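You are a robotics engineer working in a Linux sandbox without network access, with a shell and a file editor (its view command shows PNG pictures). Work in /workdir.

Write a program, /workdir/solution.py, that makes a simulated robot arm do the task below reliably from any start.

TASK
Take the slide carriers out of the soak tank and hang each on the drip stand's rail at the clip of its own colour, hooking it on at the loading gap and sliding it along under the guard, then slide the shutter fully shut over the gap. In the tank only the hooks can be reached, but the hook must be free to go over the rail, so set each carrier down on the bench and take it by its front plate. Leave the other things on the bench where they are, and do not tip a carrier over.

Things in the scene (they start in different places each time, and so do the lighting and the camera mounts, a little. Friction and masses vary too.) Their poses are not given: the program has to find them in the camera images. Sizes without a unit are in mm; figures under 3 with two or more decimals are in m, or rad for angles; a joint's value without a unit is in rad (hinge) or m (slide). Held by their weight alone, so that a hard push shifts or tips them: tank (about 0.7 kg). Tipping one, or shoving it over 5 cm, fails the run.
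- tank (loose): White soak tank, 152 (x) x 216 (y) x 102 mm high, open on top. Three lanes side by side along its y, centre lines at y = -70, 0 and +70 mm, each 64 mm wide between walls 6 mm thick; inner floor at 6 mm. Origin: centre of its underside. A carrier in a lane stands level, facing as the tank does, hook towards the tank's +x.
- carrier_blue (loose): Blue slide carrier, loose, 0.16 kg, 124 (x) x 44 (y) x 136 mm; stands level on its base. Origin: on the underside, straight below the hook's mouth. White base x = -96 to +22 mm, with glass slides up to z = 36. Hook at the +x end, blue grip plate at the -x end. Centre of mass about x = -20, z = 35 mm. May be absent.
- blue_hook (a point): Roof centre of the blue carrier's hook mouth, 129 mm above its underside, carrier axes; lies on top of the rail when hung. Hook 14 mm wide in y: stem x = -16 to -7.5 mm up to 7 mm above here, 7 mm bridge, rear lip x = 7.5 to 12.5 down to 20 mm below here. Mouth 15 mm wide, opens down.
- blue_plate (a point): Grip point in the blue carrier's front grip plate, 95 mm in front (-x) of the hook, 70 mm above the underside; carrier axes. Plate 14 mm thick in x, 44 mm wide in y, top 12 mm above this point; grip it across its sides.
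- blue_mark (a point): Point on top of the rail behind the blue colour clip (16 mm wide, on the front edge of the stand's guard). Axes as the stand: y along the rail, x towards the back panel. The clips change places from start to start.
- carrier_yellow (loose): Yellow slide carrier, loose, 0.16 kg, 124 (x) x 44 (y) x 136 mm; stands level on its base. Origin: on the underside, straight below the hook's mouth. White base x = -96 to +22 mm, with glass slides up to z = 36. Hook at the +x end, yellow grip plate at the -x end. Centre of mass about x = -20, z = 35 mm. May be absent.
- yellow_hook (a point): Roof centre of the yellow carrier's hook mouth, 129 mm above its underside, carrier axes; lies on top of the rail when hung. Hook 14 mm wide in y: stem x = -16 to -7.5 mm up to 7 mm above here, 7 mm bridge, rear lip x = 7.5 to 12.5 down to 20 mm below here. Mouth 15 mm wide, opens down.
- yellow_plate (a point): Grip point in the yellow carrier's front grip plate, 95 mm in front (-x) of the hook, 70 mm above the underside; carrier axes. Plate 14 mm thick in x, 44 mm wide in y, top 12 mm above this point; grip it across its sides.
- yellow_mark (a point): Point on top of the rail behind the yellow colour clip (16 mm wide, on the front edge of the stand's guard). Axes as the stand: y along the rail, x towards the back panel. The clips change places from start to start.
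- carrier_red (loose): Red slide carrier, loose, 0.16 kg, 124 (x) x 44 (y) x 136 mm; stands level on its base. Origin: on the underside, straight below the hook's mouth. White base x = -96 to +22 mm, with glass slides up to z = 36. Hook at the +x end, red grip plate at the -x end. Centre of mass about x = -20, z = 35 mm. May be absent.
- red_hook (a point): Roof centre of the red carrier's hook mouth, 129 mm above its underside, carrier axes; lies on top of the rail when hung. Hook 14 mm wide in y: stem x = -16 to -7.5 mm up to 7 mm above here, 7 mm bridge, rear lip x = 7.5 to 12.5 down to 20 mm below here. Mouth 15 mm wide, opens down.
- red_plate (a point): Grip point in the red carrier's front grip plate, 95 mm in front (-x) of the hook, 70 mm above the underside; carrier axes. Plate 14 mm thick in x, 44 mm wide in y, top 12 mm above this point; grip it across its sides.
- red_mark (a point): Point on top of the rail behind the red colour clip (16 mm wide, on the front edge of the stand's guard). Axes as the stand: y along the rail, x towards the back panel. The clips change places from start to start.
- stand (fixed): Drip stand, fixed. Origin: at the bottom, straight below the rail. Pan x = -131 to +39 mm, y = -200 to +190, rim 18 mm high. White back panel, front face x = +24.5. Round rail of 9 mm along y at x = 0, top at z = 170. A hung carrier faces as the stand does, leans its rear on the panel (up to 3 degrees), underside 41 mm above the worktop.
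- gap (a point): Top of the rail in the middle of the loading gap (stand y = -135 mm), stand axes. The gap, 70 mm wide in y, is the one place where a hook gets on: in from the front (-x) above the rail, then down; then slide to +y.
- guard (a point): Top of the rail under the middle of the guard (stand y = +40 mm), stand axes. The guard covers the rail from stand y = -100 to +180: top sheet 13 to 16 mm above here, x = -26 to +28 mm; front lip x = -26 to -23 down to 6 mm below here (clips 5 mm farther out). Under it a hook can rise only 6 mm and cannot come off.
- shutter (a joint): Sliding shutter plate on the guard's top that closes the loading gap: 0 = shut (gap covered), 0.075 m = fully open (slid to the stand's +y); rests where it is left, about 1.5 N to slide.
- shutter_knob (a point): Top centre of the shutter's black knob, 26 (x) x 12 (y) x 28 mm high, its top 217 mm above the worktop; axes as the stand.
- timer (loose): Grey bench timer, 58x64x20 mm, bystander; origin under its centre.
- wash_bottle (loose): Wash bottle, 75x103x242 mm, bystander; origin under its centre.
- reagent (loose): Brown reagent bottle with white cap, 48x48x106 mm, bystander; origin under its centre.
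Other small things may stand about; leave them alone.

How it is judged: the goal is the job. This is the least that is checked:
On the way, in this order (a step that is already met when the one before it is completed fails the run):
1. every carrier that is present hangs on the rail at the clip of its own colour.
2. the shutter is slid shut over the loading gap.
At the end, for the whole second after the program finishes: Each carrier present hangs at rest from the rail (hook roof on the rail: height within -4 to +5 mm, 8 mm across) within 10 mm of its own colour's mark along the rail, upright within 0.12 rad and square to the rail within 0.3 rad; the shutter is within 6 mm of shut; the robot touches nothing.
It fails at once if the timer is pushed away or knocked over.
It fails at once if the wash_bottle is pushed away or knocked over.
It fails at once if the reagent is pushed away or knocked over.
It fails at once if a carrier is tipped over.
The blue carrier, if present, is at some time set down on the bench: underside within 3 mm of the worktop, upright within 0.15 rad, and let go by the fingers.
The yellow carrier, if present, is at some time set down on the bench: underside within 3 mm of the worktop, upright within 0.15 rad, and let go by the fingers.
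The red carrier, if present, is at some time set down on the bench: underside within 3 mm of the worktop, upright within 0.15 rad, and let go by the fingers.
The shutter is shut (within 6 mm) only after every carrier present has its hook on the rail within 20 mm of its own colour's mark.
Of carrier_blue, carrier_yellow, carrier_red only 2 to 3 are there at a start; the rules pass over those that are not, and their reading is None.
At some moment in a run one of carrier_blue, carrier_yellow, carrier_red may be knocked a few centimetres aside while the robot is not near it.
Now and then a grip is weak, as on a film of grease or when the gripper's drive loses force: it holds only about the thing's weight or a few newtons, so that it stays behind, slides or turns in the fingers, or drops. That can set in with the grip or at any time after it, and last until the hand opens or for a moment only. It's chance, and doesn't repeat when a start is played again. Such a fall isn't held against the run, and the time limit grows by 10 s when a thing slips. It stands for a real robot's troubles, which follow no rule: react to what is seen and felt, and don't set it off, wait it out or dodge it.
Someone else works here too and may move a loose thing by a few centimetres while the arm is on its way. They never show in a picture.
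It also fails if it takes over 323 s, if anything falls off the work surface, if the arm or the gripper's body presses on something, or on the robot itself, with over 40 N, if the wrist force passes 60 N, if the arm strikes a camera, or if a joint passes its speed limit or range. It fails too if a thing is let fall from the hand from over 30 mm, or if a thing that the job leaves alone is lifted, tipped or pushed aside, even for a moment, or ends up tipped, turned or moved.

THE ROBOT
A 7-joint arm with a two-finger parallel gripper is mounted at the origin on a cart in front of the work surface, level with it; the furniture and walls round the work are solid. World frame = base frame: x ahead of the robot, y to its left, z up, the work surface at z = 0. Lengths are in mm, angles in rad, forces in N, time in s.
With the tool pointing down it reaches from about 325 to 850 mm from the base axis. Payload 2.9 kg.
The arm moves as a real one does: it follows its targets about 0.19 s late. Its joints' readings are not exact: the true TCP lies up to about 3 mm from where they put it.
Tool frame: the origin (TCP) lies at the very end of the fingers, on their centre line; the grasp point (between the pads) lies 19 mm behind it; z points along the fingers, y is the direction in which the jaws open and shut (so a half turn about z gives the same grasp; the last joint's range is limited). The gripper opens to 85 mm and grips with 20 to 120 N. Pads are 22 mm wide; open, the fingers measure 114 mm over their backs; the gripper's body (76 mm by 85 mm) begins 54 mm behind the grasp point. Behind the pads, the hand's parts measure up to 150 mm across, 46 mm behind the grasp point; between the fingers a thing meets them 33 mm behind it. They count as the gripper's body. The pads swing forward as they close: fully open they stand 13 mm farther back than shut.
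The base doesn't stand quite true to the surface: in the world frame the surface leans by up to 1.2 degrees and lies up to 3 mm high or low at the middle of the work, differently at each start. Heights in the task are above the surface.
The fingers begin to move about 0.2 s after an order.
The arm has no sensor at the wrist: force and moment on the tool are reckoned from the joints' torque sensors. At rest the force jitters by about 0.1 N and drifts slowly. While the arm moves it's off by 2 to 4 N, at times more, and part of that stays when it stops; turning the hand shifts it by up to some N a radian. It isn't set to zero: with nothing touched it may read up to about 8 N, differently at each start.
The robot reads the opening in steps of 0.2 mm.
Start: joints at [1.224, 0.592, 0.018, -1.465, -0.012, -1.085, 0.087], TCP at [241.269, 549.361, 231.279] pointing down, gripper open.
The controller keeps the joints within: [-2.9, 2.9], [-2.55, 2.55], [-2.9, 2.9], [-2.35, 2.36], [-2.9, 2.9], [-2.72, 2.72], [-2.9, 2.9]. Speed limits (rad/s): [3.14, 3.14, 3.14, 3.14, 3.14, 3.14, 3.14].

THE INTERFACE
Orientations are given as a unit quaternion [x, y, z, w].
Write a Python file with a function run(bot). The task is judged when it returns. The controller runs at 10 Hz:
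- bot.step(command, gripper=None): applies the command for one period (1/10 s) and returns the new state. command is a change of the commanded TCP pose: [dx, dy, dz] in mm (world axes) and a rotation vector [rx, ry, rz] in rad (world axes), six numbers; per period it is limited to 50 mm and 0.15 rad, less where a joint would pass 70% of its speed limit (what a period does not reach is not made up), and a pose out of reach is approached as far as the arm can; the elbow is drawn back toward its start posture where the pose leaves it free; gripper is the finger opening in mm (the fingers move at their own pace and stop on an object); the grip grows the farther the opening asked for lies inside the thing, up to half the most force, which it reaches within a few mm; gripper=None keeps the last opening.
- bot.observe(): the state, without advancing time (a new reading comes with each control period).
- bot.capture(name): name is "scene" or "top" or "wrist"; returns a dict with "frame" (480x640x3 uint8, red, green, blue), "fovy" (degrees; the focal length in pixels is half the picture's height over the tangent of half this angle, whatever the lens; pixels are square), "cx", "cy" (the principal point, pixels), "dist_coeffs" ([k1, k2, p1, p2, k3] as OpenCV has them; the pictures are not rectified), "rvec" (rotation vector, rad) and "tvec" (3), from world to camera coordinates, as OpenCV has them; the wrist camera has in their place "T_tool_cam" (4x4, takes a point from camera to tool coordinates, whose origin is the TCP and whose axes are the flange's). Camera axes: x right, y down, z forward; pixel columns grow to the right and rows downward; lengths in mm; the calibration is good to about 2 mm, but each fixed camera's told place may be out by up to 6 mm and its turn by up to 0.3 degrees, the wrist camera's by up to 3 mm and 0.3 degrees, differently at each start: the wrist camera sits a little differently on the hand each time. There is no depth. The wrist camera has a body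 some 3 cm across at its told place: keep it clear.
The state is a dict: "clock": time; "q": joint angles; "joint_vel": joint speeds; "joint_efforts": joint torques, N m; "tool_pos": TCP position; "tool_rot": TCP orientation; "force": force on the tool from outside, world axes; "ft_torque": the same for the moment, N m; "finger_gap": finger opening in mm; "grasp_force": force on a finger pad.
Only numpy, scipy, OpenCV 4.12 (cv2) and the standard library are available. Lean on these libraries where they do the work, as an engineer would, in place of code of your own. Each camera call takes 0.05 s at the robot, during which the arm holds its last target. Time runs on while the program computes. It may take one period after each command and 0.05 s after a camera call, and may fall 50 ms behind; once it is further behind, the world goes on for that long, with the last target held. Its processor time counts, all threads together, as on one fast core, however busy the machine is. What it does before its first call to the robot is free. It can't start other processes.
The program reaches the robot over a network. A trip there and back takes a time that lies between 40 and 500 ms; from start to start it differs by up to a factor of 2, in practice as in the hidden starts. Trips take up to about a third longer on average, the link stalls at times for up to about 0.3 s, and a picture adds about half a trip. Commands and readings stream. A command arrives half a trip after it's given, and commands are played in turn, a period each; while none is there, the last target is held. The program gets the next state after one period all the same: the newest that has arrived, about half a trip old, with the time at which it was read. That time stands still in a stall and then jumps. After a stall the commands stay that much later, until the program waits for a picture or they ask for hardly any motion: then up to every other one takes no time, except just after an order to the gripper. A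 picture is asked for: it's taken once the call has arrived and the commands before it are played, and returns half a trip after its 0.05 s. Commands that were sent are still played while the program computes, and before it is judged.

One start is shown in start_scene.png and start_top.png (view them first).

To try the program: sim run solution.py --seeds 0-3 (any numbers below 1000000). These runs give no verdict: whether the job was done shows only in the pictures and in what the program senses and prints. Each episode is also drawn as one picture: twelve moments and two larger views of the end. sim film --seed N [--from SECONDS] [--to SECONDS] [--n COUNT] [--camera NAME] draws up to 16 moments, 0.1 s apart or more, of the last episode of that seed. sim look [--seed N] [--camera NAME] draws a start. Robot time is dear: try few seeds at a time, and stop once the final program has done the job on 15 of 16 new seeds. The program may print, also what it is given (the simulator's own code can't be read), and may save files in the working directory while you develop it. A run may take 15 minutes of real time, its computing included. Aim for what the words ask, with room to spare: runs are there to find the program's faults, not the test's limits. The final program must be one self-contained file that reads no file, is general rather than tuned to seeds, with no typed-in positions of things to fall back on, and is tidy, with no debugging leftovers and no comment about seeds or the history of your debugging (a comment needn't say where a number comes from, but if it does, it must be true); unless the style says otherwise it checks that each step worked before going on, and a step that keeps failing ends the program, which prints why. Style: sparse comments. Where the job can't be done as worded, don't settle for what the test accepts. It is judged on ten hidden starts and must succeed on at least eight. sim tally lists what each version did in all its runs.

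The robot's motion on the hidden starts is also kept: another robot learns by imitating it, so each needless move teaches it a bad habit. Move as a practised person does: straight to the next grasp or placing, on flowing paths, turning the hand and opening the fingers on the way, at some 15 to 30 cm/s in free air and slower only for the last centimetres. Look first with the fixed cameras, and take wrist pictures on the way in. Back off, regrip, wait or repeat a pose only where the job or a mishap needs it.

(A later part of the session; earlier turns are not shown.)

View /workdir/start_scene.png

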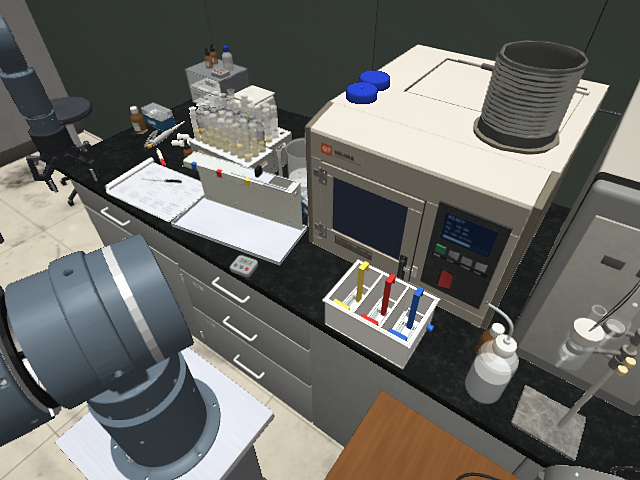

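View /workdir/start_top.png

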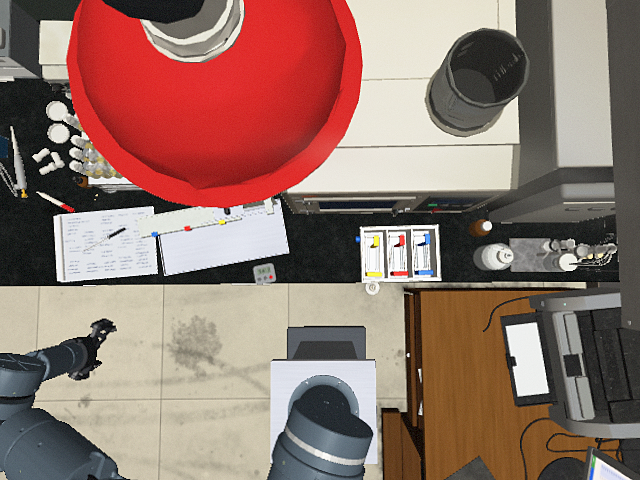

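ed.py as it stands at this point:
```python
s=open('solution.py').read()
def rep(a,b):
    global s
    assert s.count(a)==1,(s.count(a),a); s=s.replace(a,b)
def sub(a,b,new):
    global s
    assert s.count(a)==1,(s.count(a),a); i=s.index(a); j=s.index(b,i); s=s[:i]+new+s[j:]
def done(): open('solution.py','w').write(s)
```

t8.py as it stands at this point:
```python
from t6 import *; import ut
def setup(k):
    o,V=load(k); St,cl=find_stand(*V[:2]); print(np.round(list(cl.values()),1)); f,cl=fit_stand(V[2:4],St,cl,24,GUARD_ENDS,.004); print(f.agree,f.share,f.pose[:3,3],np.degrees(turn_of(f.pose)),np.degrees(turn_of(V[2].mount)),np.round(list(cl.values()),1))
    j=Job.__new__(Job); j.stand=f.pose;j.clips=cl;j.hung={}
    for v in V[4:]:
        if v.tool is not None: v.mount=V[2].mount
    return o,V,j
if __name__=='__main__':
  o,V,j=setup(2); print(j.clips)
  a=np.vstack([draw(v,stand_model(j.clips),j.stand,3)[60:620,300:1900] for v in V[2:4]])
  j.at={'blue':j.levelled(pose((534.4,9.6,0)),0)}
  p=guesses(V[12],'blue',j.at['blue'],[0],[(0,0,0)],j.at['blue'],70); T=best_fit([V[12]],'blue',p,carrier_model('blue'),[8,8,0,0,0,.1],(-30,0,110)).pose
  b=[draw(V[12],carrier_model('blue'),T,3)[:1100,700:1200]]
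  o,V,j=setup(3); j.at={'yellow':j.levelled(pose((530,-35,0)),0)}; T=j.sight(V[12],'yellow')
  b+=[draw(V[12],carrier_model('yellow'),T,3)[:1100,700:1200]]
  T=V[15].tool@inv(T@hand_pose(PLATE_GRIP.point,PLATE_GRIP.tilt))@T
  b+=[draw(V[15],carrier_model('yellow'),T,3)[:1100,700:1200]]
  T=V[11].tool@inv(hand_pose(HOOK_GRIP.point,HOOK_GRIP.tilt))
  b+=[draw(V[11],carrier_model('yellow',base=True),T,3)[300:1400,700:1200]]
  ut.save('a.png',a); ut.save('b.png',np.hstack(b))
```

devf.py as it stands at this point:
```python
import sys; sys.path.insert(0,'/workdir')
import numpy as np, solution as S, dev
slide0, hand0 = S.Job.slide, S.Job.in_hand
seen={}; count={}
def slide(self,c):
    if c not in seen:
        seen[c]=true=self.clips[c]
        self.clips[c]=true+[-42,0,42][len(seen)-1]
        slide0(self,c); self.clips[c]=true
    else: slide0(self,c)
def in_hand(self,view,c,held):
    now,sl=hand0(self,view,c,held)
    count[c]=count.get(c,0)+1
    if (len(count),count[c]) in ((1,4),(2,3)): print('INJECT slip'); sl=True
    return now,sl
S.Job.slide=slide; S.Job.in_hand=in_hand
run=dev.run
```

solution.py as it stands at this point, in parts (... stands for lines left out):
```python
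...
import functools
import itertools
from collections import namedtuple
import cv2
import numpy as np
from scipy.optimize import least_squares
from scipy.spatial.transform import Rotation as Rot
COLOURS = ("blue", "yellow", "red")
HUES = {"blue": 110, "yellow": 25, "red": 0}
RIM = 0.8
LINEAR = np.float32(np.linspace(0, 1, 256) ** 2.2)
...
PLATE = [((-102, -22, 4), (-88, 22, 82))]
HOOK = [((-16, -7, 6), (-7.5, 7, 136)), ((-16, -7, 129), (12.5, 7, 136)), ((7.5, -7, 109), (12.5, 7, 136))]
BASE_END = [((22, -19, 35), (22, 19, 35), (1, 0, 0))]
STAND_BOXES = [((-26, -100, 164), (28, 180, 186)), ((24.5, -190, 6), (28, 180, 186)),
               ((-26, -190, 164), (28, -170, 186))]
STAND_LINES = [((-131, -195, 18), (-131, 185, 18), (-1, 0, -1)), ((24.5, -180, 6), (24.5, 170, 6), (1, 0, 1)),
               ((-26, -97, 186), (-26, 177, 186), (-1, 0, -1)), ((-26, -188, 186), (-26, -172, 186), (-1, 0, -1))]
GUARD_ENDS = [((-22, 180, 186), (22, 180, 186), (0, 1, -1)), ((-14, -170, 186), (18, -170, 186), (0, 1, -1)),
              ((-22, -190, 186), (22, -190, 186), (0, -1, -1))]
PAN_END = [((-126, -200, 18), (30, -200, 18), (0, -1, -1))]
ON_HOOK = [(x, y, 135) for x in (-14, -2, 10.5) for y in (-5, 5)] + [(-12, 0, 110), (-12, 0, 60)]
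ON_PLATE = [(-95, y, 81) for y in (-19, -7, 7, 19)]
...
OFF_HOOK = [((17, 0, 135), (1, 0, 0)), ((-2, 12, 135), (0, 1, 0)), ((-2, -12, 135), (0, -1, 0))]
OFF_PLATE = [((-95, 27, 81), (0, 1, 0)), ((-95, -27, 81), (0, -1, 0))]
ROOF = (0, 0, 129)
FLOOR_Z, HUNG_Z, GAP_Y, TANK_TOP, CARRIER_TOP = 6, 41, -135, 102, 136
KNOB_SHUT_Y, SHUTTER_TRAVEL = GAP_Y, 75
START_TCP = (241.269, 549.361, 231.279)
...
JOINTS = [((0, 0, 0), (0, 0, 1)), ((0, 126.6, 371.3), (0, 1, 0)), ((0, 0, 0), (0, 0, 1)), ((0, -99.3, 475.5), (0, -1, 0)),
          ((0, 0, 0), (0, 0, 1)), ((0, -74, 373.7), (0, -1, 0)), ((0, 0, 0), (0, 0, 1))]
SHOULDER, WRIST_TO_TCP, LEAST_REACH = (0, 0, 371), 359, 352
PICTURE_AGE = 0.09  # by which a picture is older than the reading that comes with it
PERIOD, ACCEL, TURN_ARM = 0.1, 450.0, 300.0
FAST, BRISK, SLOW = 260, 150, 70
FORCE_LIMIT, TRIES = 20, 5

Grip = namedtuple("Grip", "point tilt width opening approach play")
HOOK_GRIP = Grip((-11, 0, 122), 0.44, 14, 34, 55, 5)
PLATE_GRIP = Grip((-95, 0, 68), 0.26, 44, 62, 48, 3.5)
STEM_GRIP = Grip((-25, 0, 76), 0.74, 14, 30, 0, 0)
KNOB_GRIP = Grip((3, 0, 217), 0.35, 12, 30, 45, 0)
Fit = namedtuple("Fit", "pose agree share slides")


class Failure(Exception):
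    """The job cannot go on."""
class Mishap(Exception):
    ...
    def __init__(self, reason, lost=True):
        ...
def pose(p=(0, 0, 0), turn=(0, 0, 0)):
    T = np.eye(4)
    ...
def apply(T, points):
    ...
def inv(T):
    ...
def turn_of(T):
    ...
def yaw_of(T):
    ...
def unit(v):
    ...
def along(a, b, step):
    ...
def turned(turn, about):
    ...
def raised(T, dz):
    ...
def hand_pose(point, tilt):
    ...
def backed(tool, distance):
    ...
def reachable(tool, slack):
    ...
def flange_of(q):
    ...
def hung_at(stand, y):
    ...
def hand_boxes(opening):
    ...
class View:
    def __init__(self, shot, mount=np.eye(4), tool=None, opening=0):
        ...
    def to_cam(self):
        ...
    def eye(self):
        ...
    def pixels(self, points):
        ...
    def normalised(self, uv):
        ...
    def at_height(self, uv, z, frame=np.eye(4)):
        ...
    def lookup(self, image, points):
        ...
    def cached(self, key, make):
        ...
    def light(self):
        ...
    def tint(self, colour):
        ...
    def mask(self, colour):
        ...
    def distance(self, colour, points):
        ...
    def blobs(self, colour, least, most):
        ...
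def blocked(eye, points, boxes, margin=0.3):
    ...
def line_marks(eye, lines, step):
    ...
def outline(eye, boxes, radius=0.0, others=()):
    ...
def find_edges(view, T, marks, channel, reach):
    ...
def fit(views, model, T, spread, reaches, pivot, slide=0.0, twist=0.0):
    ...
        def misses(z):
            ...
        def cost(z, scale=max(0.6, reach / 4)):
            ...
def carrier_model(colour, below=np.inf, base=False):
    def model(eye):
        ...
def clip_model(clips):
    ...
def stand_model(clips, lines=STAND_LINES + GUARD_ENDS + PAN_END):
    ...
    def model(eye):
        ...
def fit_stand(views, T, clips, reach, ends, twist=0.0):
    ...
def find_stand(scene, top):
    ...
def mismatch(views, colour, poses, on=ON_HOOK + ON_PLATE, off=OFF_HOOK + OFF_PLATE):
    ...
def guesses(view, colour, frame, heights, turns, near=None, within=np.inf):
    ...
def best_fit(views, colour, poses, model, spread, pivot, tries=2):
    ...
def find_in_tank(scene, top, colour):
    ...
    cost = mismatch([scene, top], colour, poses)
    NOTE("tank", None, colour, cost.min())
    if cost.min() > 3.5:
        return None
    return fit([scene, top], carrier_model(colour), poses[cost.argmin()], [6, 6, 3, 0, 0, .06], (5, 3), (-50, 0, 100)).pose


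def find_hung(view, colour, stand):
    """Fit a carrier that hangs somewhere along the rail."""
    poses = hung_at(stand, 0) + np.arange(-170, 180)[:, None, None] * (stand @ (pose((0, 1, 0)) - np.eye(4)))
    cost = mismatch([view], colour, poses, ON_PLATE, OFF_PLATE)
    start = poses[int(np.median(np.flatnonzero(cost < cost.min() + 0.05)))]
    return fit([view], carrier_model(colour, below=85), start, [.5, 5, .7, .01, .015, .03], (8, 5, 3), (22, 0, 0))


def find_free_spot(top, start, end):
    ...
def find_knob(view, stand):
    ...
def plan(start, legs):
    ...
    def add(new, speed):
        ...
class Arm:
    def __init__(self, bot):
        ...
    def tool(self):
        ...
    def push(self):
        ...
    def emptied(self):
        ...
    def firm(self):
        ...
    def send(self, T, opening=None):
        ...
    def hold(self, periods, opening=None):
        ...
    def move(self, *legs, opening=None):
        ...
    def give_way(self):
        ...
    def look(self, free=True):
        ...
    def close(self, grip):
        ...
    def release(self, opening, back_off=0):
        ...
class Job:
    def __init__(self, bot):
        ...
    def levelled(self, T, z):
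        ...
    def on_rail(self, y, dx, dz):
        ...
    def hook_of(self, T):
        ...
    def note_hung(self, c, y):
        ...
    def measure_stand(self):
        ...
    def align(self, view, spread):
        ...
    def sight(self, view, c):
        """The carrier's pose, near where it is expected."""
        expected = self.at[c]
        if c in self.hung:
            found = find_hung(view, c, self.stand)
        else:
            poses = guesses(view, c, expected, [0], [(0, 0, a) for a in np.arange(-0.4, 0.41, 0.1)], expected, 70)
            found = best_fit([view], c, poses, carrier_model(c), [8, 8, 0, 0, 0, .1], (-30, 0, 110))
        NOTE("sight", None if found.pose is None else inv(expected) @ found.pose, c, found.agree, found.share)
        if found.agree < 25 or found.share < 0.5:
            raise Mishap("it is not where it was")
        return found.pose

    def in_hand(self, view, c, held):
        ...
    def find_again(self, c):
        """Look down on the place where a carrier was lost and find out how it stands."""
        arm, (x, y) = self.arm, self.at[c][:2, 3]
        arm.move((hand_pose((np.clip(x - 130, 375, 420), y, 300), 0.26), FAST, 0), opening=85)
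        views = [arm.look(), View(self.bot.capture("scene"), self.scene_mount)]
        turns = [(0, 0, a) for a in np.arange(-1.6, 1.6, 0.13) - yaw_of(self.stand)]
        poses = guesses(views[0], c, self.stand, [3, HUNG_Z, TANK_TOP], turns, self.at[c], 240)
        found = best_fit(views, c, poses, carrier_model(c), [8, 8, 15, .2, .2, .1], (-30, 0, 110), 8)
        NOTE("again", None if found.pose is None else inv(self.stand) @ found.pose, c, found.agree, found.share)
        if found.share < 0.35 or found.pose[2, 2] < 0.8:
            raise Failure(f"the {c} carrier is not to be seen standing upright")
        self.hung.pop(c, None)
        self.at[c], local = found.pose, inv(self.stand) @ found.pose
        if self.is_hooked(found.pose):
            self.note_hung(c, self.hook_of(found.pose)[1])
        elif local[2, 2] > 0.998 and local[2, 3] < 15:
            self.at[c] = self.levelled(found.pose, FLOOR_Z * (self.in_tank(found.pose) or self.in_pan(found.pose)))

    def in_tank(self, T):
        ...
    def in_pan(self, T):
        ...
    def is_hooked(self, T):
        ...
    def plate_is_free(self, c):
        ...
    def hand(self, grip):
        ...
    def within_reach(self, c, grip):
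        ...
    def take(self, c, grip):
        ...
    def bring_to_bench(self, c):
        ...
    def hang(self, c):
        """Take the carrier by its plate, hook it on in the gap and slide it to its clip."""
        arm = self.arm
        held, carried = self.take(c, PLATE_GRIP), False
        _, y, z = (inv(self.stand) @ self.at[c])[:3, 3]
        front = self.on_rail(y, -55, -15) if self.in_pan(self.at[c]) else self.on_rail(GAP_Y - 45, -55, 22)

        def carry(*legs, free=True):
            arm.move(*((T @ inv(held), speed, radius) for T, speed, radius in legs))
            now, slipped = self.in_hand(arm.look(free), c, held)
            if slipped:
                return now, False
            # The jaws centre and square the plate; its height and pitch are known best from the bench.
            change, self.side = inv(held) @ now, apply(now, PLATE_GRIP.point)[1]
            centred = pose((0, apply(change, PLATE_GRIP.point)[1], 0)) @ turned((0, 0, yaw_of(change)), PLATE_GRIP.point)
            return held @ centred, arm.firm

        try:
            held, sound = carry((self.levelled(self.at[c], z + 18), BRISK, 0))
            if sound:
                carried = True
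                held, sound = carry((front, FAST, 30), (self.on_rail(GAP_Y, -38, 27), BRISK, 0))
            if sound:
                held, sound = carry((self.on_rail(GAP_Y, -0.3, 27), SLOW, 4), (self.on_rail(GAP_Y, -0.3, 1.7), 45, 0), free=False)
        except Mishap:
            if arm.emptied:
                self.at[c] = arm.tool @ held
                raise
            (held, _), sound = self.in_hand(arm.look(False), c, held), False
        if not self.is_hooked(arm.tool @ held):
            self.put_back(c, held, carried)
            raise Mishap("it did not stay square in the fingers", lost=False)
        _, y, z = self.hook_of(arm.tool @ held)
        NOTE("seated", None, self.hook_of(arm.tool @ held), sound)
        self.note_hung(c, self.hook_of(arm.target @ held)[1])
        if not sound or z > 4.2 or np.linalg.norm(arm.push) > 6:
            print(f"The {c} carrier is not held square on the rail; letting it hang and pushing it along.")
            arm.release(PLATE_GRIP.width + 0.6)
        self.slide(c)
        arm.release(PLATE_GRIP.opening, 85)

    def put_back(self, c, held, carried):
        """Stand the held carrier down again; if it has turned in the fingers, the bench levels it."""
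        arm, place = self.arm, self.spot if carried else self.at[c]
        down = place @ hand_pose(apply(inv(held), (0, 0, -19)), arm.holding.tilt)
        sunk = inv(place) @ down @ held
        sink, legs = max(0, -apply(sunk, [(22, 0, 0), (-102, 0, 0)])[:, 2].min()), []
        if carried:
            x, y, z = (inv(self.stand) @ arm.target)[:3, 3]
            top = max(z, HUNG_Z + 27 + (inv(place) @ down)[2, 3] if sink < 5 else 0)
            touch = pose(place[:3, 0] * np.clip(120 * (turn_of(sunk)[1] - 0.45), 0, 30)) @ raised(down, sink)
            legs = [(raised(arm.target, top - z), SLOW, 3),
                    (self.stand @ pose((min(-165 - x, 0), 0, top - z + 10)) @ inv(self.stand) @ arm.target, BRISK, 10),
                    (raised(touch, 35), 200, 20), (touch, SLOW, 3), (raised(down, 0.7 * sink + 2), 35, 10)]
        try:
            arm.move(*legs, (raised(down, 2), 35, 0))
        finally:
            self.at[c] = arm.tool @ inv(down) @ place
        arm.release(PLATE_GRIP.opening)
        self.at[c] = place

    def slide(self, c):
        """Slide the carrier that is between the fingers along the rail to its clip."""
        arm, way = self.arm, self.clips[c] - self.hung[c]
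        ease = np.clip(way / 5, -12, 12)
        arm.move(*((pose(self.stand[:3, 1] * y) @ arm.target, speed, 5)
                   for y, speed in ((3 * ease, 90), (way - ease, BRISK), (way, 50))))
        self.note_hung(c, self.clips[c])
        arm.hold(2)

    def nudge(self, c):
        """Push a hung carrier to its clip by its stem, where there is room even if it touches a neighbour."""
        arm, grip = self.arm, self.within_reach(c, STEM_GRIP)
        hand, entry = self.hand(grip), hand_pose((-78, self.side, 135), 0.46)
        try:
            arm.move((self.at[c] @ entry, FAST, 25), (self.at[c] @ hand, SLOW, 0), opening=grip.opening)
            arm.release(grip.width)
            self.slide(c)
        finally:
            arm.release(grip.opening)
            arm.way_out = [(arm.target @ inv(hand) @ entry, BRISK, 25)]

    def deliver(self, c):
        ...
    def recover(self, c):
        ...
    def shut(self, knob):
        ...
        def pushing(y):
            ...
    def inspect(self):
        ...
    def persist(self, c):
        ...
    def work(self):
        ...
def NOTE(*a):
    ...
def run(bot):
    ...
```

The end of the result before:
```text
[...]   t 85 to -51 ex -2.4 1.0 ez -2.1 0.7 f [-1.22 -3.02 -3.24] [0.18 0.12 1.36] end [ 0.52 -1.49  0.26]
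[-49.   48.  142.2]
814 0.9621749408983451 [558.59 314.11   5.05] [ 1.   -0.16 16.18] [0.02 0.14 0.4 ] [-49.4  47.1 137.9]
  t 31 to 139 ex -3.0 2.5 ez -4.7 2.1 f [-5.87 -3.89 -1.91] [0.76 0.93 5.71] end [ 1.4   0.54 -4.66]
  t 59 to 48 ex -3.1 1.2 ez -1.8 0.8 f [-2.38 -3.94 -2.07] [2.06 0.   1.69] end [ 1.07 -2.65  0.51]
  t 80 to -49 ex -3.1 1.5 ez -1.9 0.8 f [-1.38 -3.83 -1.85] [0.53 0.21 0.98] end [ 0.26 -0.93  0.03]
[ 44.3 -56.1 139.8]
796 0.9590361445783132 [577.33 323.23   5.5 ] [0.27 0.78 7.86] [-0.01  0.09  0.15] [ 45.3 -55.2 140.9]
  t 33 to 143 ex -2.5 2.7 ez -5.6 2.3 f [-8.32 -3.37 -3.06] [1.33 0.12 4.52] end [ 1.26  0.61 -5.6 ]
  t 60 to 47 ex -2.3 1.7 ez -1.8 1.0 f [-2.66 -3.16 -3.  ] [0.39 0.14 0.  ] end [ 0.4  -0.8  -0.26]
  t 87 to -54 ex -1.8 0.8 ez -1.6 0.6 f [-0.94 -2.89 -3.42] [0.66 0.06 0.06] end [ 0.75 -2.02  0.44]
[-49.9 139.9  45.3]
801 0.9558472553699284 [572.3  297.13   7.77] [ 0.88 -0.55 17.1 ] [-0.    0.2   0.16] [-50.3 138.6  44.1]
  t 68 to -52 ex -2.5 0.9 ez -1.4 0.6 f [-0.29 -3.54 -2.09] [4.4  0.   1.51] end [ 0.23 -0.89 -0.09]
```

```bash
cd /workdir && sed 's/^                print(.  t.*$/                if seg[-1][1][1]>120:\n                    for q,a,b in zip(seg,e,f): print(round(q[2][1]),a,b)/' t15.py > t16.py && python3 t16.py 5 7
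```

```text
[144.9  44.  -50. ]
804 0.95260663507109 [573.7  320.19  -0.31] [-0.18  0.72 13.53] [0.02 0.07 0.13] [142.2  42.  -51.1]
-135 [1.38 0.09 1.05] [0. 0. 0.]
-135 [ 0.42 -3.25  0.42] [0.07 0.19 0.31]
-135 [ 0.33 -9.56  0.38] [0.06 0.15 0.21]
-135 [  0.26 -18.63   0.13] [ 0.24 -0.13  0.49]
-130 [ -1.16 -24.63  -1.63] [-0.71 -1.72  0.62]
-123 [ -2.47 -30.16  -2.15] [ 0.88 -3.    4.23]
-114 [ -1.84 -35.79  -1.68] [ 0.2  -2.37 -0.72]
-102 [  0.9  -38.59  -0.8 ] [ 0.98 -1.41 -0.09]
-88 [  0.58 -39.91  -0.96] [ 0.46 -2.3  -0.56]
-73 [  0.37 -39.25  -1.15] [ 0.34 -3.12  0.37]
-58 [  0.28 -39.3   -1.28] [ 0.61 -2.29  0.42]
-54 [  0.25 -50.43  -1.31] [ 0.85 -2.22  0.51]
-54 [  0.25 -65.29  -1.31] [ 0.85 -2.22  0.51]
-20 [ -0.47 -46.06  -1.71] [ 1.09 -1.21  1.17]
-19 [ -0.75 -59.77  -1.19] [ 0.89 -2.38 -0.19]
-15 [ -0.51 -70.82  -0.22] [ 0.66 -3.35  0.07]
0 [  0.35 -70.55   0.27] [ 0.58 -1.54  0.05]
15 [  0.13 -70.45  -0.24] [ 0.29 -1.91 -0.12]
30 [ -0.21 -70.64  -0.64] [ 0.64 -2.17  0.56]
43 [ -0.35 -71.16  -0.78] [ 0.26 -2.01  0.19]
59 [ -0.48 -66.7   -0.77] [ 0.37 -1.47 -0.96]
73 [ -0.6  -61.14  -0.56] [ 0.35 -2.42 -0.32]
89 [ -0.68 -49.97  -0.31] [ 0.88 -1.84  0.32]
102 [ -0.66 -39.04  -0.1 ] [ 0.46 -1.88  0.64]
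116 [ -0.54 -26.43   0.03] [ 0.31 -1.61  0.55]
126 [ -0.21 -16.29   0.2 ] [ 0.22 -1.98  0.08]
132 [ 0.57 -9.62  0.64] [ 0.05 -2.11 -0.32]
135 [ 1.42 -6.94  0.46] [-0.5  -1.34  0.07]
137 [ 1.38 -5.09 -0.16] [-0.52 -2.47 -0.39]
140 [ 0.62 -2.22 -1.21] [ 0.3  -1.64 -0.05]
142 [ 0.23 -0.45 -1.78] [ 0.46 -1.88  1.58]
143 [ 0.1   0.88 -2.1 ] [ 0.43 -2.32  3.63]
144 [ 0.01  1.98 -2.31] [ 0.74 -2.83  4.94]
145 [-0.09  3.26 -2.56] [ 0.28 -2.56  5.92]
146 [ 0.32  3.71 -1.75] [ 0.76 -0.56  0.87]
144 [-0.41  2.36 -1.34] [ 0.65  0.17 -0.45]
143 [-0.8   0.57 -0.58] [ 0.77  0.76 -0.44]
142 [-1.16 -0.   -0.26] [ 0.78  0.95 -0.66]
142 [-1.63 -0.34 -0.24] [ 0.88  1.07 -0.59]
141 [-2.18 -0.71 -0.3 ] [ 0.97  1.12 -0.64]
141 [-2.5  -0.86 -0.32] [ 0.94  1.18 -0.51]
141 [-2.64 -0.96 -0.31] [ 0.92  1.08 -0.56]
141 [-2.7  -1.04 -0.33] [ 0.85  1.12 -0.46]
142 [-1.79 -0.32 -0.11] [ 0.43  0.57 -0.87]
142 [-1.75 -0.25 -0.07] [ 0.19  0.35 -1.07]
142 [-1.93 -0.3  -0.09] [-0.04  0.34 -1.03]
142 [-2.23 -0.3  -0.09] [-0.04  0.34 -1.03]
142 [-2.1  -0.35 -0.22] [-1.31  0.34 -0.65]
142 [-2.37 -0.32 -0.38] [-4.44 -0.08  0.14]
142 [-0.4  -0.24 -0.63] [-6.33 -0.2   0.72]
142 [ 1.06 -0.21 -0.75] [-7.66 -0.38  1.  ]
142 [ 1.55 -0.2  -0.88] [-9.05 -0.47  1.47]
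142 [ 1.55 -0.18 -1.02] [-9.77 -0.33  1.73]
142 [ 1.54 -0.22 -0.89] [-3.93  0.58 -1.79]
141 [ 1.56 -0.47 -0.56] [-3.1   0.65 -1.76]
141 [ 1.53 -1.19  0.03] [-1.96  0.44 -1.54]
141 [ 1.46 -1.29  0.37] [-0.64 -0.14 -1.49]
141 [ 1.41 -0.97  0.47] [ 0.35 -0.27 -1.3 ]
141 [ 1.12 -0.52  0.69] [ 0.79 -0.56 -0.98]
142 [ 0.62 -0.29  0.79] [ 0.98 -0.54 -0.9 ]
142 [ 0.25 -0.02  0.99] [ 0.95 -0.5  -1.09]
142 [-0.03  0.24  1.26] [ 1.08 -0.43 -1.22]
142 [-0.34  0.48  1.45] [ 1.07 -0.67 -1.05]
143 [-0.82  0.67  1.38] [ 1.62 -0.56 -0.62]
143 [-0.42  1.48  1.57] [ 1.28 -0.61 -0.46]
144 [-0.71  1.68  1.54] [ 0.83 -0.52 -0.55]
143 [-0.44  0.55  1.56] [ 0.83 -0.1  -0.18]
142 [-0.37 -0.02  1.6 ] [ 0.71  0.44 -0.29]
142 [0.36 0.43 1.81] [ 0.88  0.31 -0.37]
142 [0.28 0.28 1.87] [0.79 0.23 0.19]
142 [0.3  0.22 2.1 ] [0.78 0.49 0.86]
142 [0.32 0.15 2.28] [1.07 0.71 1.71]
142 [0.55 0.34 0.65] [-0.15  0.09  2.42]
142 [ 0.59  0.34 -0.44] [ 0.   -0.01  3.02]
142 [ 0.65  0.35 -0.88] [-0.1  -0.1   3.46]
142 [ 0.73  0.37 -1.02] [ 0.07 -0.33  4.4 ]
142 [ 0.76  0.36 -1.08] [-0.02 -0.48  4.89]
142 [ 0.81  0.35 -1.16] [-0.26 -0.87  5.2 ]
142 [ 0.85  0.34 -1.22] [-0.27 -1.17  5.62]
142 [ 1.69  0.31 -4.41] [-0.55 -1.32  6.74]
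[ 44.3 -56.1 139.8]
796 0.9590361445783132 [577.33 323.23   5.5 ] [0.27 0.78 7.86] [-0.01  0.09  0.15] [ 45.3 -55.2 140.9]
-135 [1.78 0.4  1.48] [0. 0. 0.]
-135 [ 0.42 -3.07  0.43] [ 0.39 -0.14 -0.07]
-135 [ 0.34 -8.98  0.38] [ 0.4  -0.19 -0.04]
-135 [  0.33 -17.13   0.17] [ 0.53 -0.07  0.37]
-133 [ -0.96 -24.44  -1.39] [-0.46 -2.36  0.38]
-126 [ -2.11 -26.85  -2.39] [-0.74 -3.37  4.52]
-118 [ -0.38 -31.78  -1.67] [-0.35 -3.36 -0.15]
-108 [ -0.05 -35.3   -1.17] [-0.2  -2.26  0.16]
-98 [ -0.08 -40.31  -0.87] [ 0.43 -2.85 -0.4 ]
-90 [  0.04 -46.8   -0.53] [ 0.76 -2.91 -0.75]
-73 [  0.16 -44.56  -0.37] [ 1.26 -2.87 -1.51]
-61 [ -0.   -47.03  -0.58] [ 0.61 -2.1  -1.43]
-47 [ -0.41 -46.93  -0.89] [ 1.33 -1.87 -1.39]
-29 [ -0.89 -44.41  -1.12] [-0.27 -2.15 -1.65]
-17 [ -0.37 -46.15  -0.77] [ 0.11 -2.08 -1.71]
-2 [ -0.11 -46.44  -0.56] [-0.95 -2.22 -1.98]
11 [ -0.01 -47.84  -0.47] [-1.42 -2.5  -2.28]
26 [  0.09 -46.78  -0.41] [-1.04 -2.54 -2.77]
42 [  0.14 -45.65  -0.38] [-0.73 -2.85 -1.49]
57 [  0.17 -45.68  -0.36] [-0.52 -2.1  -1.9 ]
71 [  0.19 -44.92  -0.35] [-0.43 -2.36 -2.26]
85 [  0.4  -42.    -0.17] [-0.57 -1.57 -2.46]
99 [  0.93 -36.27   0.24] [ 0.1  -1.68 -2.3 ]
110 [  1.66 -29.84   0.78] [ 0.01 -1.62 -2.83]
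121 [  1.98 -20.92   0.99] [ 0.24 -3.27 -2.13]
131 [  1.08 -12.17   0.33] [ 0.26 -2.05 -1.8 ]
137 [ 0.49 -5.94  0.04] [ 0.13 -2.3  -1.69]
140 [ 0.41 -2.68  0.15] [ 0.03 -2.   -1.83]
141 [-0.13 -1.21 -0.75] [ 0.11 -1.99 -1.56]
143 [-0.89  0.42 -1.6 ] [ 0.34 -1.83 -1.61]
144 [-1.35  1.73 -2.09] [ 0.16 -2.01 -1.51]
146 [-1.61  3.08 -2.36] [ 0.18 -2.58 -0.31]
146 [-1.63  3.44 -2.49] [-0.08 -2.35  0.29]
146 [-1.63  3.44 -2.49] [-0.08 -2.35  0.29]
144 [ 0.2   1.71 -1.07] [ 0.01 -0.89 -2.72]
143 [-0.02  0.42 -0.33] [ 0.48 -0.25 -2.71]
143 [-0.43  0.05 -0.1 ] [ 0.5  -0.04 -2.94]
142 [-1.04 -0.32 -0.19] [ 0.54  0.06 -2.84]
142 [-1.54 -0.61 -0.23] [ 0.65  0.1  -2.77]
142 [-1.97 -0.83 -0.2 ] [ 0.61  0.09 -2.69]
142 [-2.27 -0.95 -0.19] [ 0.58  0.12 -2.83]
142 [-2.42 -1.02 -0.21] [ 0.59  0.02 -2.8 ]
142 [-2.48 -1.1  -0.24] [ 0.4  -0.08 -2.76]
142 [-1.89 -0.56 -0.15] [-0.22 -0.36 -2.76]
142 [-1.64 -0.22 -0.02] [-0.56 -0.72 -2.63]
142 [-1.66 -0.29 -0.06] [-0.74 -0.78 -2.66]
142 [-1.73 -0.3  -0.08] [-1.19 -0.74 -2.63]
142 [-1.95 -0.3  -0.19] [-2.18 -0.89 -2.19]
142 [-0.5  -0.29 -0.29] [-3.51 -1.02 -1.72]
142 [ 1.25 -0.29 -0.42] [-5.38 -1.05 -1.16]
142 [ 2.41 -0.28 -0.54] [-7.31 -1.12 -0.79]
142 [ 2.68 -0.26 -0.71] [-8.32 -1.18 -0.39]
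142 [ 2.69 -0.16 -0.7 ] [-6.66 -1.45 -1.57]
142 [ 2.69 -0.32 -0.5 ] [-3.71 -0.21 -3.06]
142 [ 2.68 -1.11  0.09] [-1.91 -0.22 -2.83]
141 [ 2.61 -1.67  0.58] [-0.03 -0.57 -2.56]
141 [ 2.07 -1.53  0.55] [ 0.29 -0.56 -2.55]
141 [ 1.43 -1.29  0.25] [ 0.3  -0.62 -2.19]
142 [ 1.02 -1.03  0.39] [ 0.35 -0.71 -2.13]
142 [ 0.64 -0.66  0.63] [ 0.36 -1.01 -2.1 ]
142 [ 0.32 -0.3   0.93] [ 0.31 -1.1  -2.13]
143 [ 0.08 -0.    1.23] [ 0.41 -1.34 -2.04]
143 [-0.21  0.42  1.43] [ 0.26 -1.35 -1.86]
143 [-0.47  0.71  1.47] [ 0.09 -1.49 -1.88]
144 [-0.74  1.03  1.45] [-0.11 -1.78 -1.6 ]
144 [-0.96  1.35  1.48] [-0.16 -1.73 -1.51]
144 [-1.18  1.66  1.5 ] [ 0.08 -1.95 -1.44]
145 [-1.36  1.94  1.54] [-0.04 -1.72 -1.46]
144 [-0.63  0.93  1.58] [-0.44 -1.38 -1.48]
143 [-0.2   0.4   1.69] [-0.77 -0.9  -1.36]
143 [-0.04  0.24  1.74] [-0.89 -0.69 -1.24]
143 [0.1  0.2  1.88] [-1.15 -0.68 -0.83]
143 [0.23 0.22 2.02] [-1.36 -0.58 -0.25]
143 [0.32 0.25 2.18] [-1.46 -0.66  0.39]
143 [0.41 0.28 2.32] [-1.49 -0.74  1.03]
143 [0.13 0.3  0.06] [-1.48 -0.91  1.45]
143 [-0.05  0.34 -1.71] [-1.4  -1.    2.09]
143 [-0.07  0.36 -2.36] [-1.35 -1.22  2.66]
143 [ 0.    0.38 -2.49] [-1.2  -1.45  3.2 ]
143 [ 0.05  0.39 -2.56] [-1.61 -1.63  3.5 ]
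143 [ 0.18  0.34 -2.73] [-2.35 -1.91  3.98]
143 [ 0.31  0.39 -2.8 ] [-2.61 -1.84  4.2 ]
143 [ 1.26  0.61 -5.6 ] [-2.28 -1.55  2.23]
```

```bash
cd /workdir && cat > e3.py <<'E'
from ed import *
rep("self.on_rail(GAP_Y, -0.3, 1.7)","self.on_rail(GAP_Y, -0.3, 2.2)")
sub("        if not sound or z > 4.2","    def put_back",'''        if not sound or z > 4.7 or np.linalg.norm(arm.push) > 6:
            arm.release(PLATE_GRIP.opening, 85)
            raise Mishap("it is on the rail, but was not held square")
        self.slide(c, 0)
        arm.release(PLATE_GRIP.opening, 85)

''')
rep("        _, y, z = self.hook_of(arm.tool @ held)\n","        z = self.hook_of(arm.tool @ held)[2]\n")
sub("    def slide(self, c):","        self.note_hung(c, self.clips[c])",'''    def slide(self, c, rise):
        """Slide the carrier that is between the fingers along the rail to its clip; the hand rises by `rise`."""
        arm, way = self.arm, self.clips[c] - self.hung[c]
        ease = min(0.2, 12 / max(abs(way), 1))
        arm.move(*((pose(part * self.stand[:3, :3] @ (0, way, rise)) @ arm.target, speed, 5)
                   for part, speed in ((3 * ease, 90), (1 - ease, BRISK), (1, 50))))
''')
rep("            self.slide(c)\n","            self.slide(c, 5)  # sinking fingers would jam the hook on the rail\n")
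rep("Grip((-25, 0, 76), 0.74","Grip((-25, 0, 73), 0.74")
rep("def find_hung(view, colour, stand):","def find_hung(views, colour, stand):")
rep("mismatch([view], colour, poses, ON_PLATE","mismatch(views, colour, poses, ON_PLATE")
rep("return fit([view], carrier_model(colour, below=85)","return fit(views, carrier_model(colour, below=85)")
rep("found = find_hung(view, c, self.stand)","found = find_hung([view], c, self.stand)")
done()
E
python3 e3.py; cat > t17.py <<'E'
from t8 import *
o,V,j=setup(8); m=j.align(V[0],[5,5,3,0,0,0]); print(m[:3,3])
for a,b in ((10,11),(13,14)):
    V[b].mount=m
    for views in ([V[a]],[V[a],V[b]]):
        f=find_hung(views,'yellow',j.stand); print(a,len(views),f.agree,round(f.share,2),j.hook_of(f.pose))
        w=[]
        for dx in range(-40,41,4):
            g=find_hung(views,'yellow',j.stand@pose((dx,0,35))); w.append(round(g.share,2))
        print('  neg',w)
E
python3 t17.py
```

```text
[-49.9 139.9  45.3]
801 0.9558472553699284 [572.3  297.13   7.77] [ 0.88 -0.55 17.1 ] [-0.    0.2   0.16] [-50.3 138.6  44.1]
[ 0.39 -0.22  0.79]
10 1 66 0.93 [-0.9  12.73 -0.22]
  neg [0.0, 0.0, np.float64(0.01), np.float64(0.21), np.float64(0.19), np.float64(0.1), np.float64(0.05), np.float64(0.45), np.float64(0.34), np.float64(0.42), np.float64(0.18), np.float64(0.21), np.float64(0.2), 0.0, 0.0, 0.0, 0.0, 0.0, 0.0, 0.0, np.float64(0.01)]
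10 2 95 0.9 [-0.9  12.76 -0.23]
  neg [np.float64(0.27), np.float64(0.31), np.float64(0.34), np.float64(0.29), np.float64(0.35), np.float64(0.38), np.float64(0.32), np.float64(0.47), np.float64(0.49), np.float64(0.59), np.float64(0.03), np.float64(0.03), np.float64(0.03), np.float64(0.04), np.float64(0.05), np.float64(0.03), np.float64(0.03), np.float64(0.03), np.float64(0.03), np.float64(0.04), np.float64(0.07)]
13 1 56 0.97 [-0.01 15.62 -0.01]
  neg [0.0, 0.0, 0.0, 0.0, 0.0, 0.0, 0.0, np.float64(0.15), np.float64(0.49), np.float64(0.49), np.float64(0.53), np.float64(0.65), np.float64(0.06), np.float64(0.01), 0.0, 0.0, 0.0, 0.0, 0.0, 0.0, 0.0]
13 2 89 0.97 [-0.08 15.47 -0.22]
  neg [np.float64(0.28), np.float64(0.3), np.float64(0.33), np.float64(0.32), np.float64(0.16), np.float64(0.01), np.float64(0.02), np.float64(0.02), np.float64(0.38), np.float64(0.48), np.float64(0.56), np.float64(0.64), np.float64(0.04), np.float64(0.03), np.float64(0.03), np.float64(0.02), np.float64(0.04), np.float64(0.03), np.float64(0.04), np.float64(0.06), np.float64(0.04)]
```

```bash
cd /workdir && cat > e4.py <<'E'
from ed import *
rep('''        turns = [(0, 0, a) for a in np.arange(-1.6''','''        found = find_hung(views, c, self.stand)
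        NOTE("again hung", None, c, self.hook_of(found.pose), found.agree, found.share)
        if found.share > 0.72 and found.agree >= 40:
            return self.note_hung(c, self.hook_of(found.pose)[1])
        turns = [(0, 0, a) for a in np.arange(-1.6''')
done()
E
python3 e4.py; cat > devf.py <<'E'
import sys; sys.path.insert(0,'/workdir')
import numpy as np, solution as S, dev
slide0, hand0 = S.Job.slide, S.Job.in_hand
seen={}; count={}
def slide(self,c,r):
    if c not in seen:
        seen[c]=true=self.clips[c]
        self.clips[c]=true+[-42,0,48][len(seen)-1]
        slide0(self,c,r); self.clips[c]=true
    else: slide0(self,c,r)
def in_hand(self,view,c,held):
    now,sl=hand0(self,view,c,held)
    count[c]=count.get(c,0)+1
    if (len(count),count[c]) in ((1,4),): print('INJECT slip'); sl=True
    return now,sl
S.Job.slide=slide; S.Job.in_hand=in_hand
run=dev.run
E
sim run devf.py --seeds 5
```

```text
seed 5: ran (110.53 s, 1.08 s of it while the program computed)
  peaks (forces smoothed over 0.04 s; joint_speed as a share of its limit): {'wrist_N': 18.65, 'joint_speed': 0.41}; upsets: ['carrier_red knocked at 58.0 s']
  printed:
    0.6 p1 tank blue 0.2
    0.7 p1 tank yellow 0.26
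    0.7 p1 tank red 0.18
    5.6 p3 stand [558.97 313.51   4.74] [ 1.   -0.13 16.27] 810 0.96 {'blue': -48.9, 'yellow': 47.8, 'red': 138.8} [0.02 0.07 0.47]
    5.6 p3 spot [534.17 -22.27  -1.16] [ 1.01  0.01 -0.  ]
    8.3 p4 sight [ 1.26 -0.03  0.  ] [ 0.   -0.    0.38] red 98 0.92
    13.1 p5 hand [ 0.03  0.11 -1.04] [ 0.41  0.06 -0.47] red 96 0.96 1.05 [0. 0. 0.] 58.52
    16.1 p6 sight [ 0.06 -1.83 -0.  ] [ 0.   -0.   -0.07] red 150 0.94
    18.7 p7 hand [ 0.36  0.19 -0.26] [0.21 0.16 0.57] red 163 0.96 0.77 [0. 0. 0.] 61.15
    20.7 p8 hand [0.32 0.27 0.  ] [0.2  0.31 0.04] red 163 0.96 1.02 [0. 0. 0.] 61.22
    22.6 p9 hand [0.31 0.23 0.02] [ 0.21  0.3  -0.06] red 167 0.98 0.98 [1.02 1.51 0.24] 61.28
    INJECT slip
    22.6 p9 seated [   1.1  -135.18    2.61] False
    Trouble with the red carrier: it is on the rail, but was not held square.
    25.4 p11 again hung red [   0.17 -135.08    0.07] 97 0.98
    36.2 p12 sight [ 1.01 -0.87  0.  ] [ 0.   -0.    0.12] yellow 100 0.9
    42.1 p13 hand [ 0.38  0.29 -0.93] [ 0.43  0.02 -0.62] yellow 101 0.99 1.03 [0. 0. 0.] 58.45
    45.1 p14 sight [-0.28 -1.88  0.  ] [ 0.   -0.   -0.25] yellow 143 0.89
    47.7 p15 hand [ 0.5   0.28 -0.12] [0.2  0.14 0.1 ] yellow 165 0.98 0.83 [0. 0. 0.] 61.13
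    49.7 p16 hand [0.49 0.24 0.24] [ 0.18  0.29 -0.04] yellow 165 0.97 1.16 [0. 0. 0.] 61.21
    51.6 p17 hand [0.45 0.2  0.07] [ 0.2   0.24 -0.04] yellow 166 0.98 0.99 [ 1.63  1.8  -0.01] 61.22
    51.6 p17 seated [   0.19 -135.02    2.7 ] True
    58.1 p18 sight [ 1.44  0.17 -0.  ] [ 0.   0.  -0.8] blue 98 0.92
    Trouble with the blue carrier: it slipped out of the fingers.
    63.2 p20 again hung blue [-0.  4. -0.] 0 0.0
    63.7 p20 again [-209.02 -510.08    4.62] [  0.35   0.03 -20.38] blue 117 0.75
    65.6 p21 sight [ 0.41 -0.64 -0.  ] [ 0.   -0.    0.13] blue 99 0.93
    70.4 p22 hand [ 0.8   0.89 -1.64] [ 0.38 -0.09 -0.76] blue 97 0.96 1.96 [0. 0. 0.] 58.62
    73.4 p23 sight [ 0.71 -1.23  0.  ] [ 0.    0.   -0.27] blue 132 0.83
    76.0 p24 hand [ 0.07  0.17 -0.4 ] [0.22 0.31 0.1 ] blue 163 0.96 0.87 [0. 0. 0.] 61.2
    78.0 p25 hand [ 0.06  0.23 -0.25] [ 0.18  0.4  -0.01] blue 164 0.96 1.0 [0. 0. 0.] 61.27
    80.0 p26 hand [ 0.03  0.2  -0.45] [ 0.19  0.34 -0.07] blue 166 0.98 0.91 [-0.28 -0.11  1.51] 61.28
    80.0 p26 seated [   0.08 -134.98    2.56] True
    83.9 p27 sight [-0.36 -1.89 -0.67] [ 0.24 -1.32  0.14] red 63 0.85
    83.9 p27 sight [ 0.07 -0.55 -0.24] [-0.01 -0.5   0.02] yellow 64 0.98
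    83.9 p27 sight [ 0.79 -2.27 -0.07] [ 0.02 -0.11  0.19] blue 60 1.0
    83.9 p27 knob -61.5 0.81 {'red': -44.4, 'yellow': -0.5, 'blue': 45.7}
    The red carrier is not at its clip; putting that right.
    The blue carrier is not at its clip; putting that right.
    Trouble with the blue carrier: the hand met an obstacle.
    96.4 p29 again hung blue [  1.29 -15.54   0.23] 85 0.9
    103.5 p30 sight [-0.57 -1.63 -0.59] [ 0.03 -1.18 -0.29] red 77 0.94
    103.6 p30 sight [ 0.13  0.08 -0.36] [ 0.13 -0.54  0.12] yellow 63 0.98
    103.6 p30 sight [-0.58 -1.05 -0.29] [-0.19 -0.82  0.06] blue 64 0.98
    103.6 p30 knob -61.25 0.81 {'red': -1.7, 'yellow': -0.8, 'blue': -0.6}
    109.1 p31 sight [-0.54 -0.01 -0.55] [-0.09 -1.28 -0.22] red 73 0.94
    109.1 p31 sight [-0.    0.31 -0.22] [ 0.13 -0.31  0.22] yellow 63 0.98
    109.1 p31 sight [-0.77 -0.54 -0.08] [-0.13 -0.59 -0.2 ] blue 63 0.98
    109.1 p31 knob -132.5 0.81 {'red': -1.5, 'yellow': -0.8, 'blue': -0.9}
    All carriers hang at their clips and the shutter is shut.
    saved 9
seed 5 drawn, picture: /workdir/pics/film_14_5.png
1 run
```

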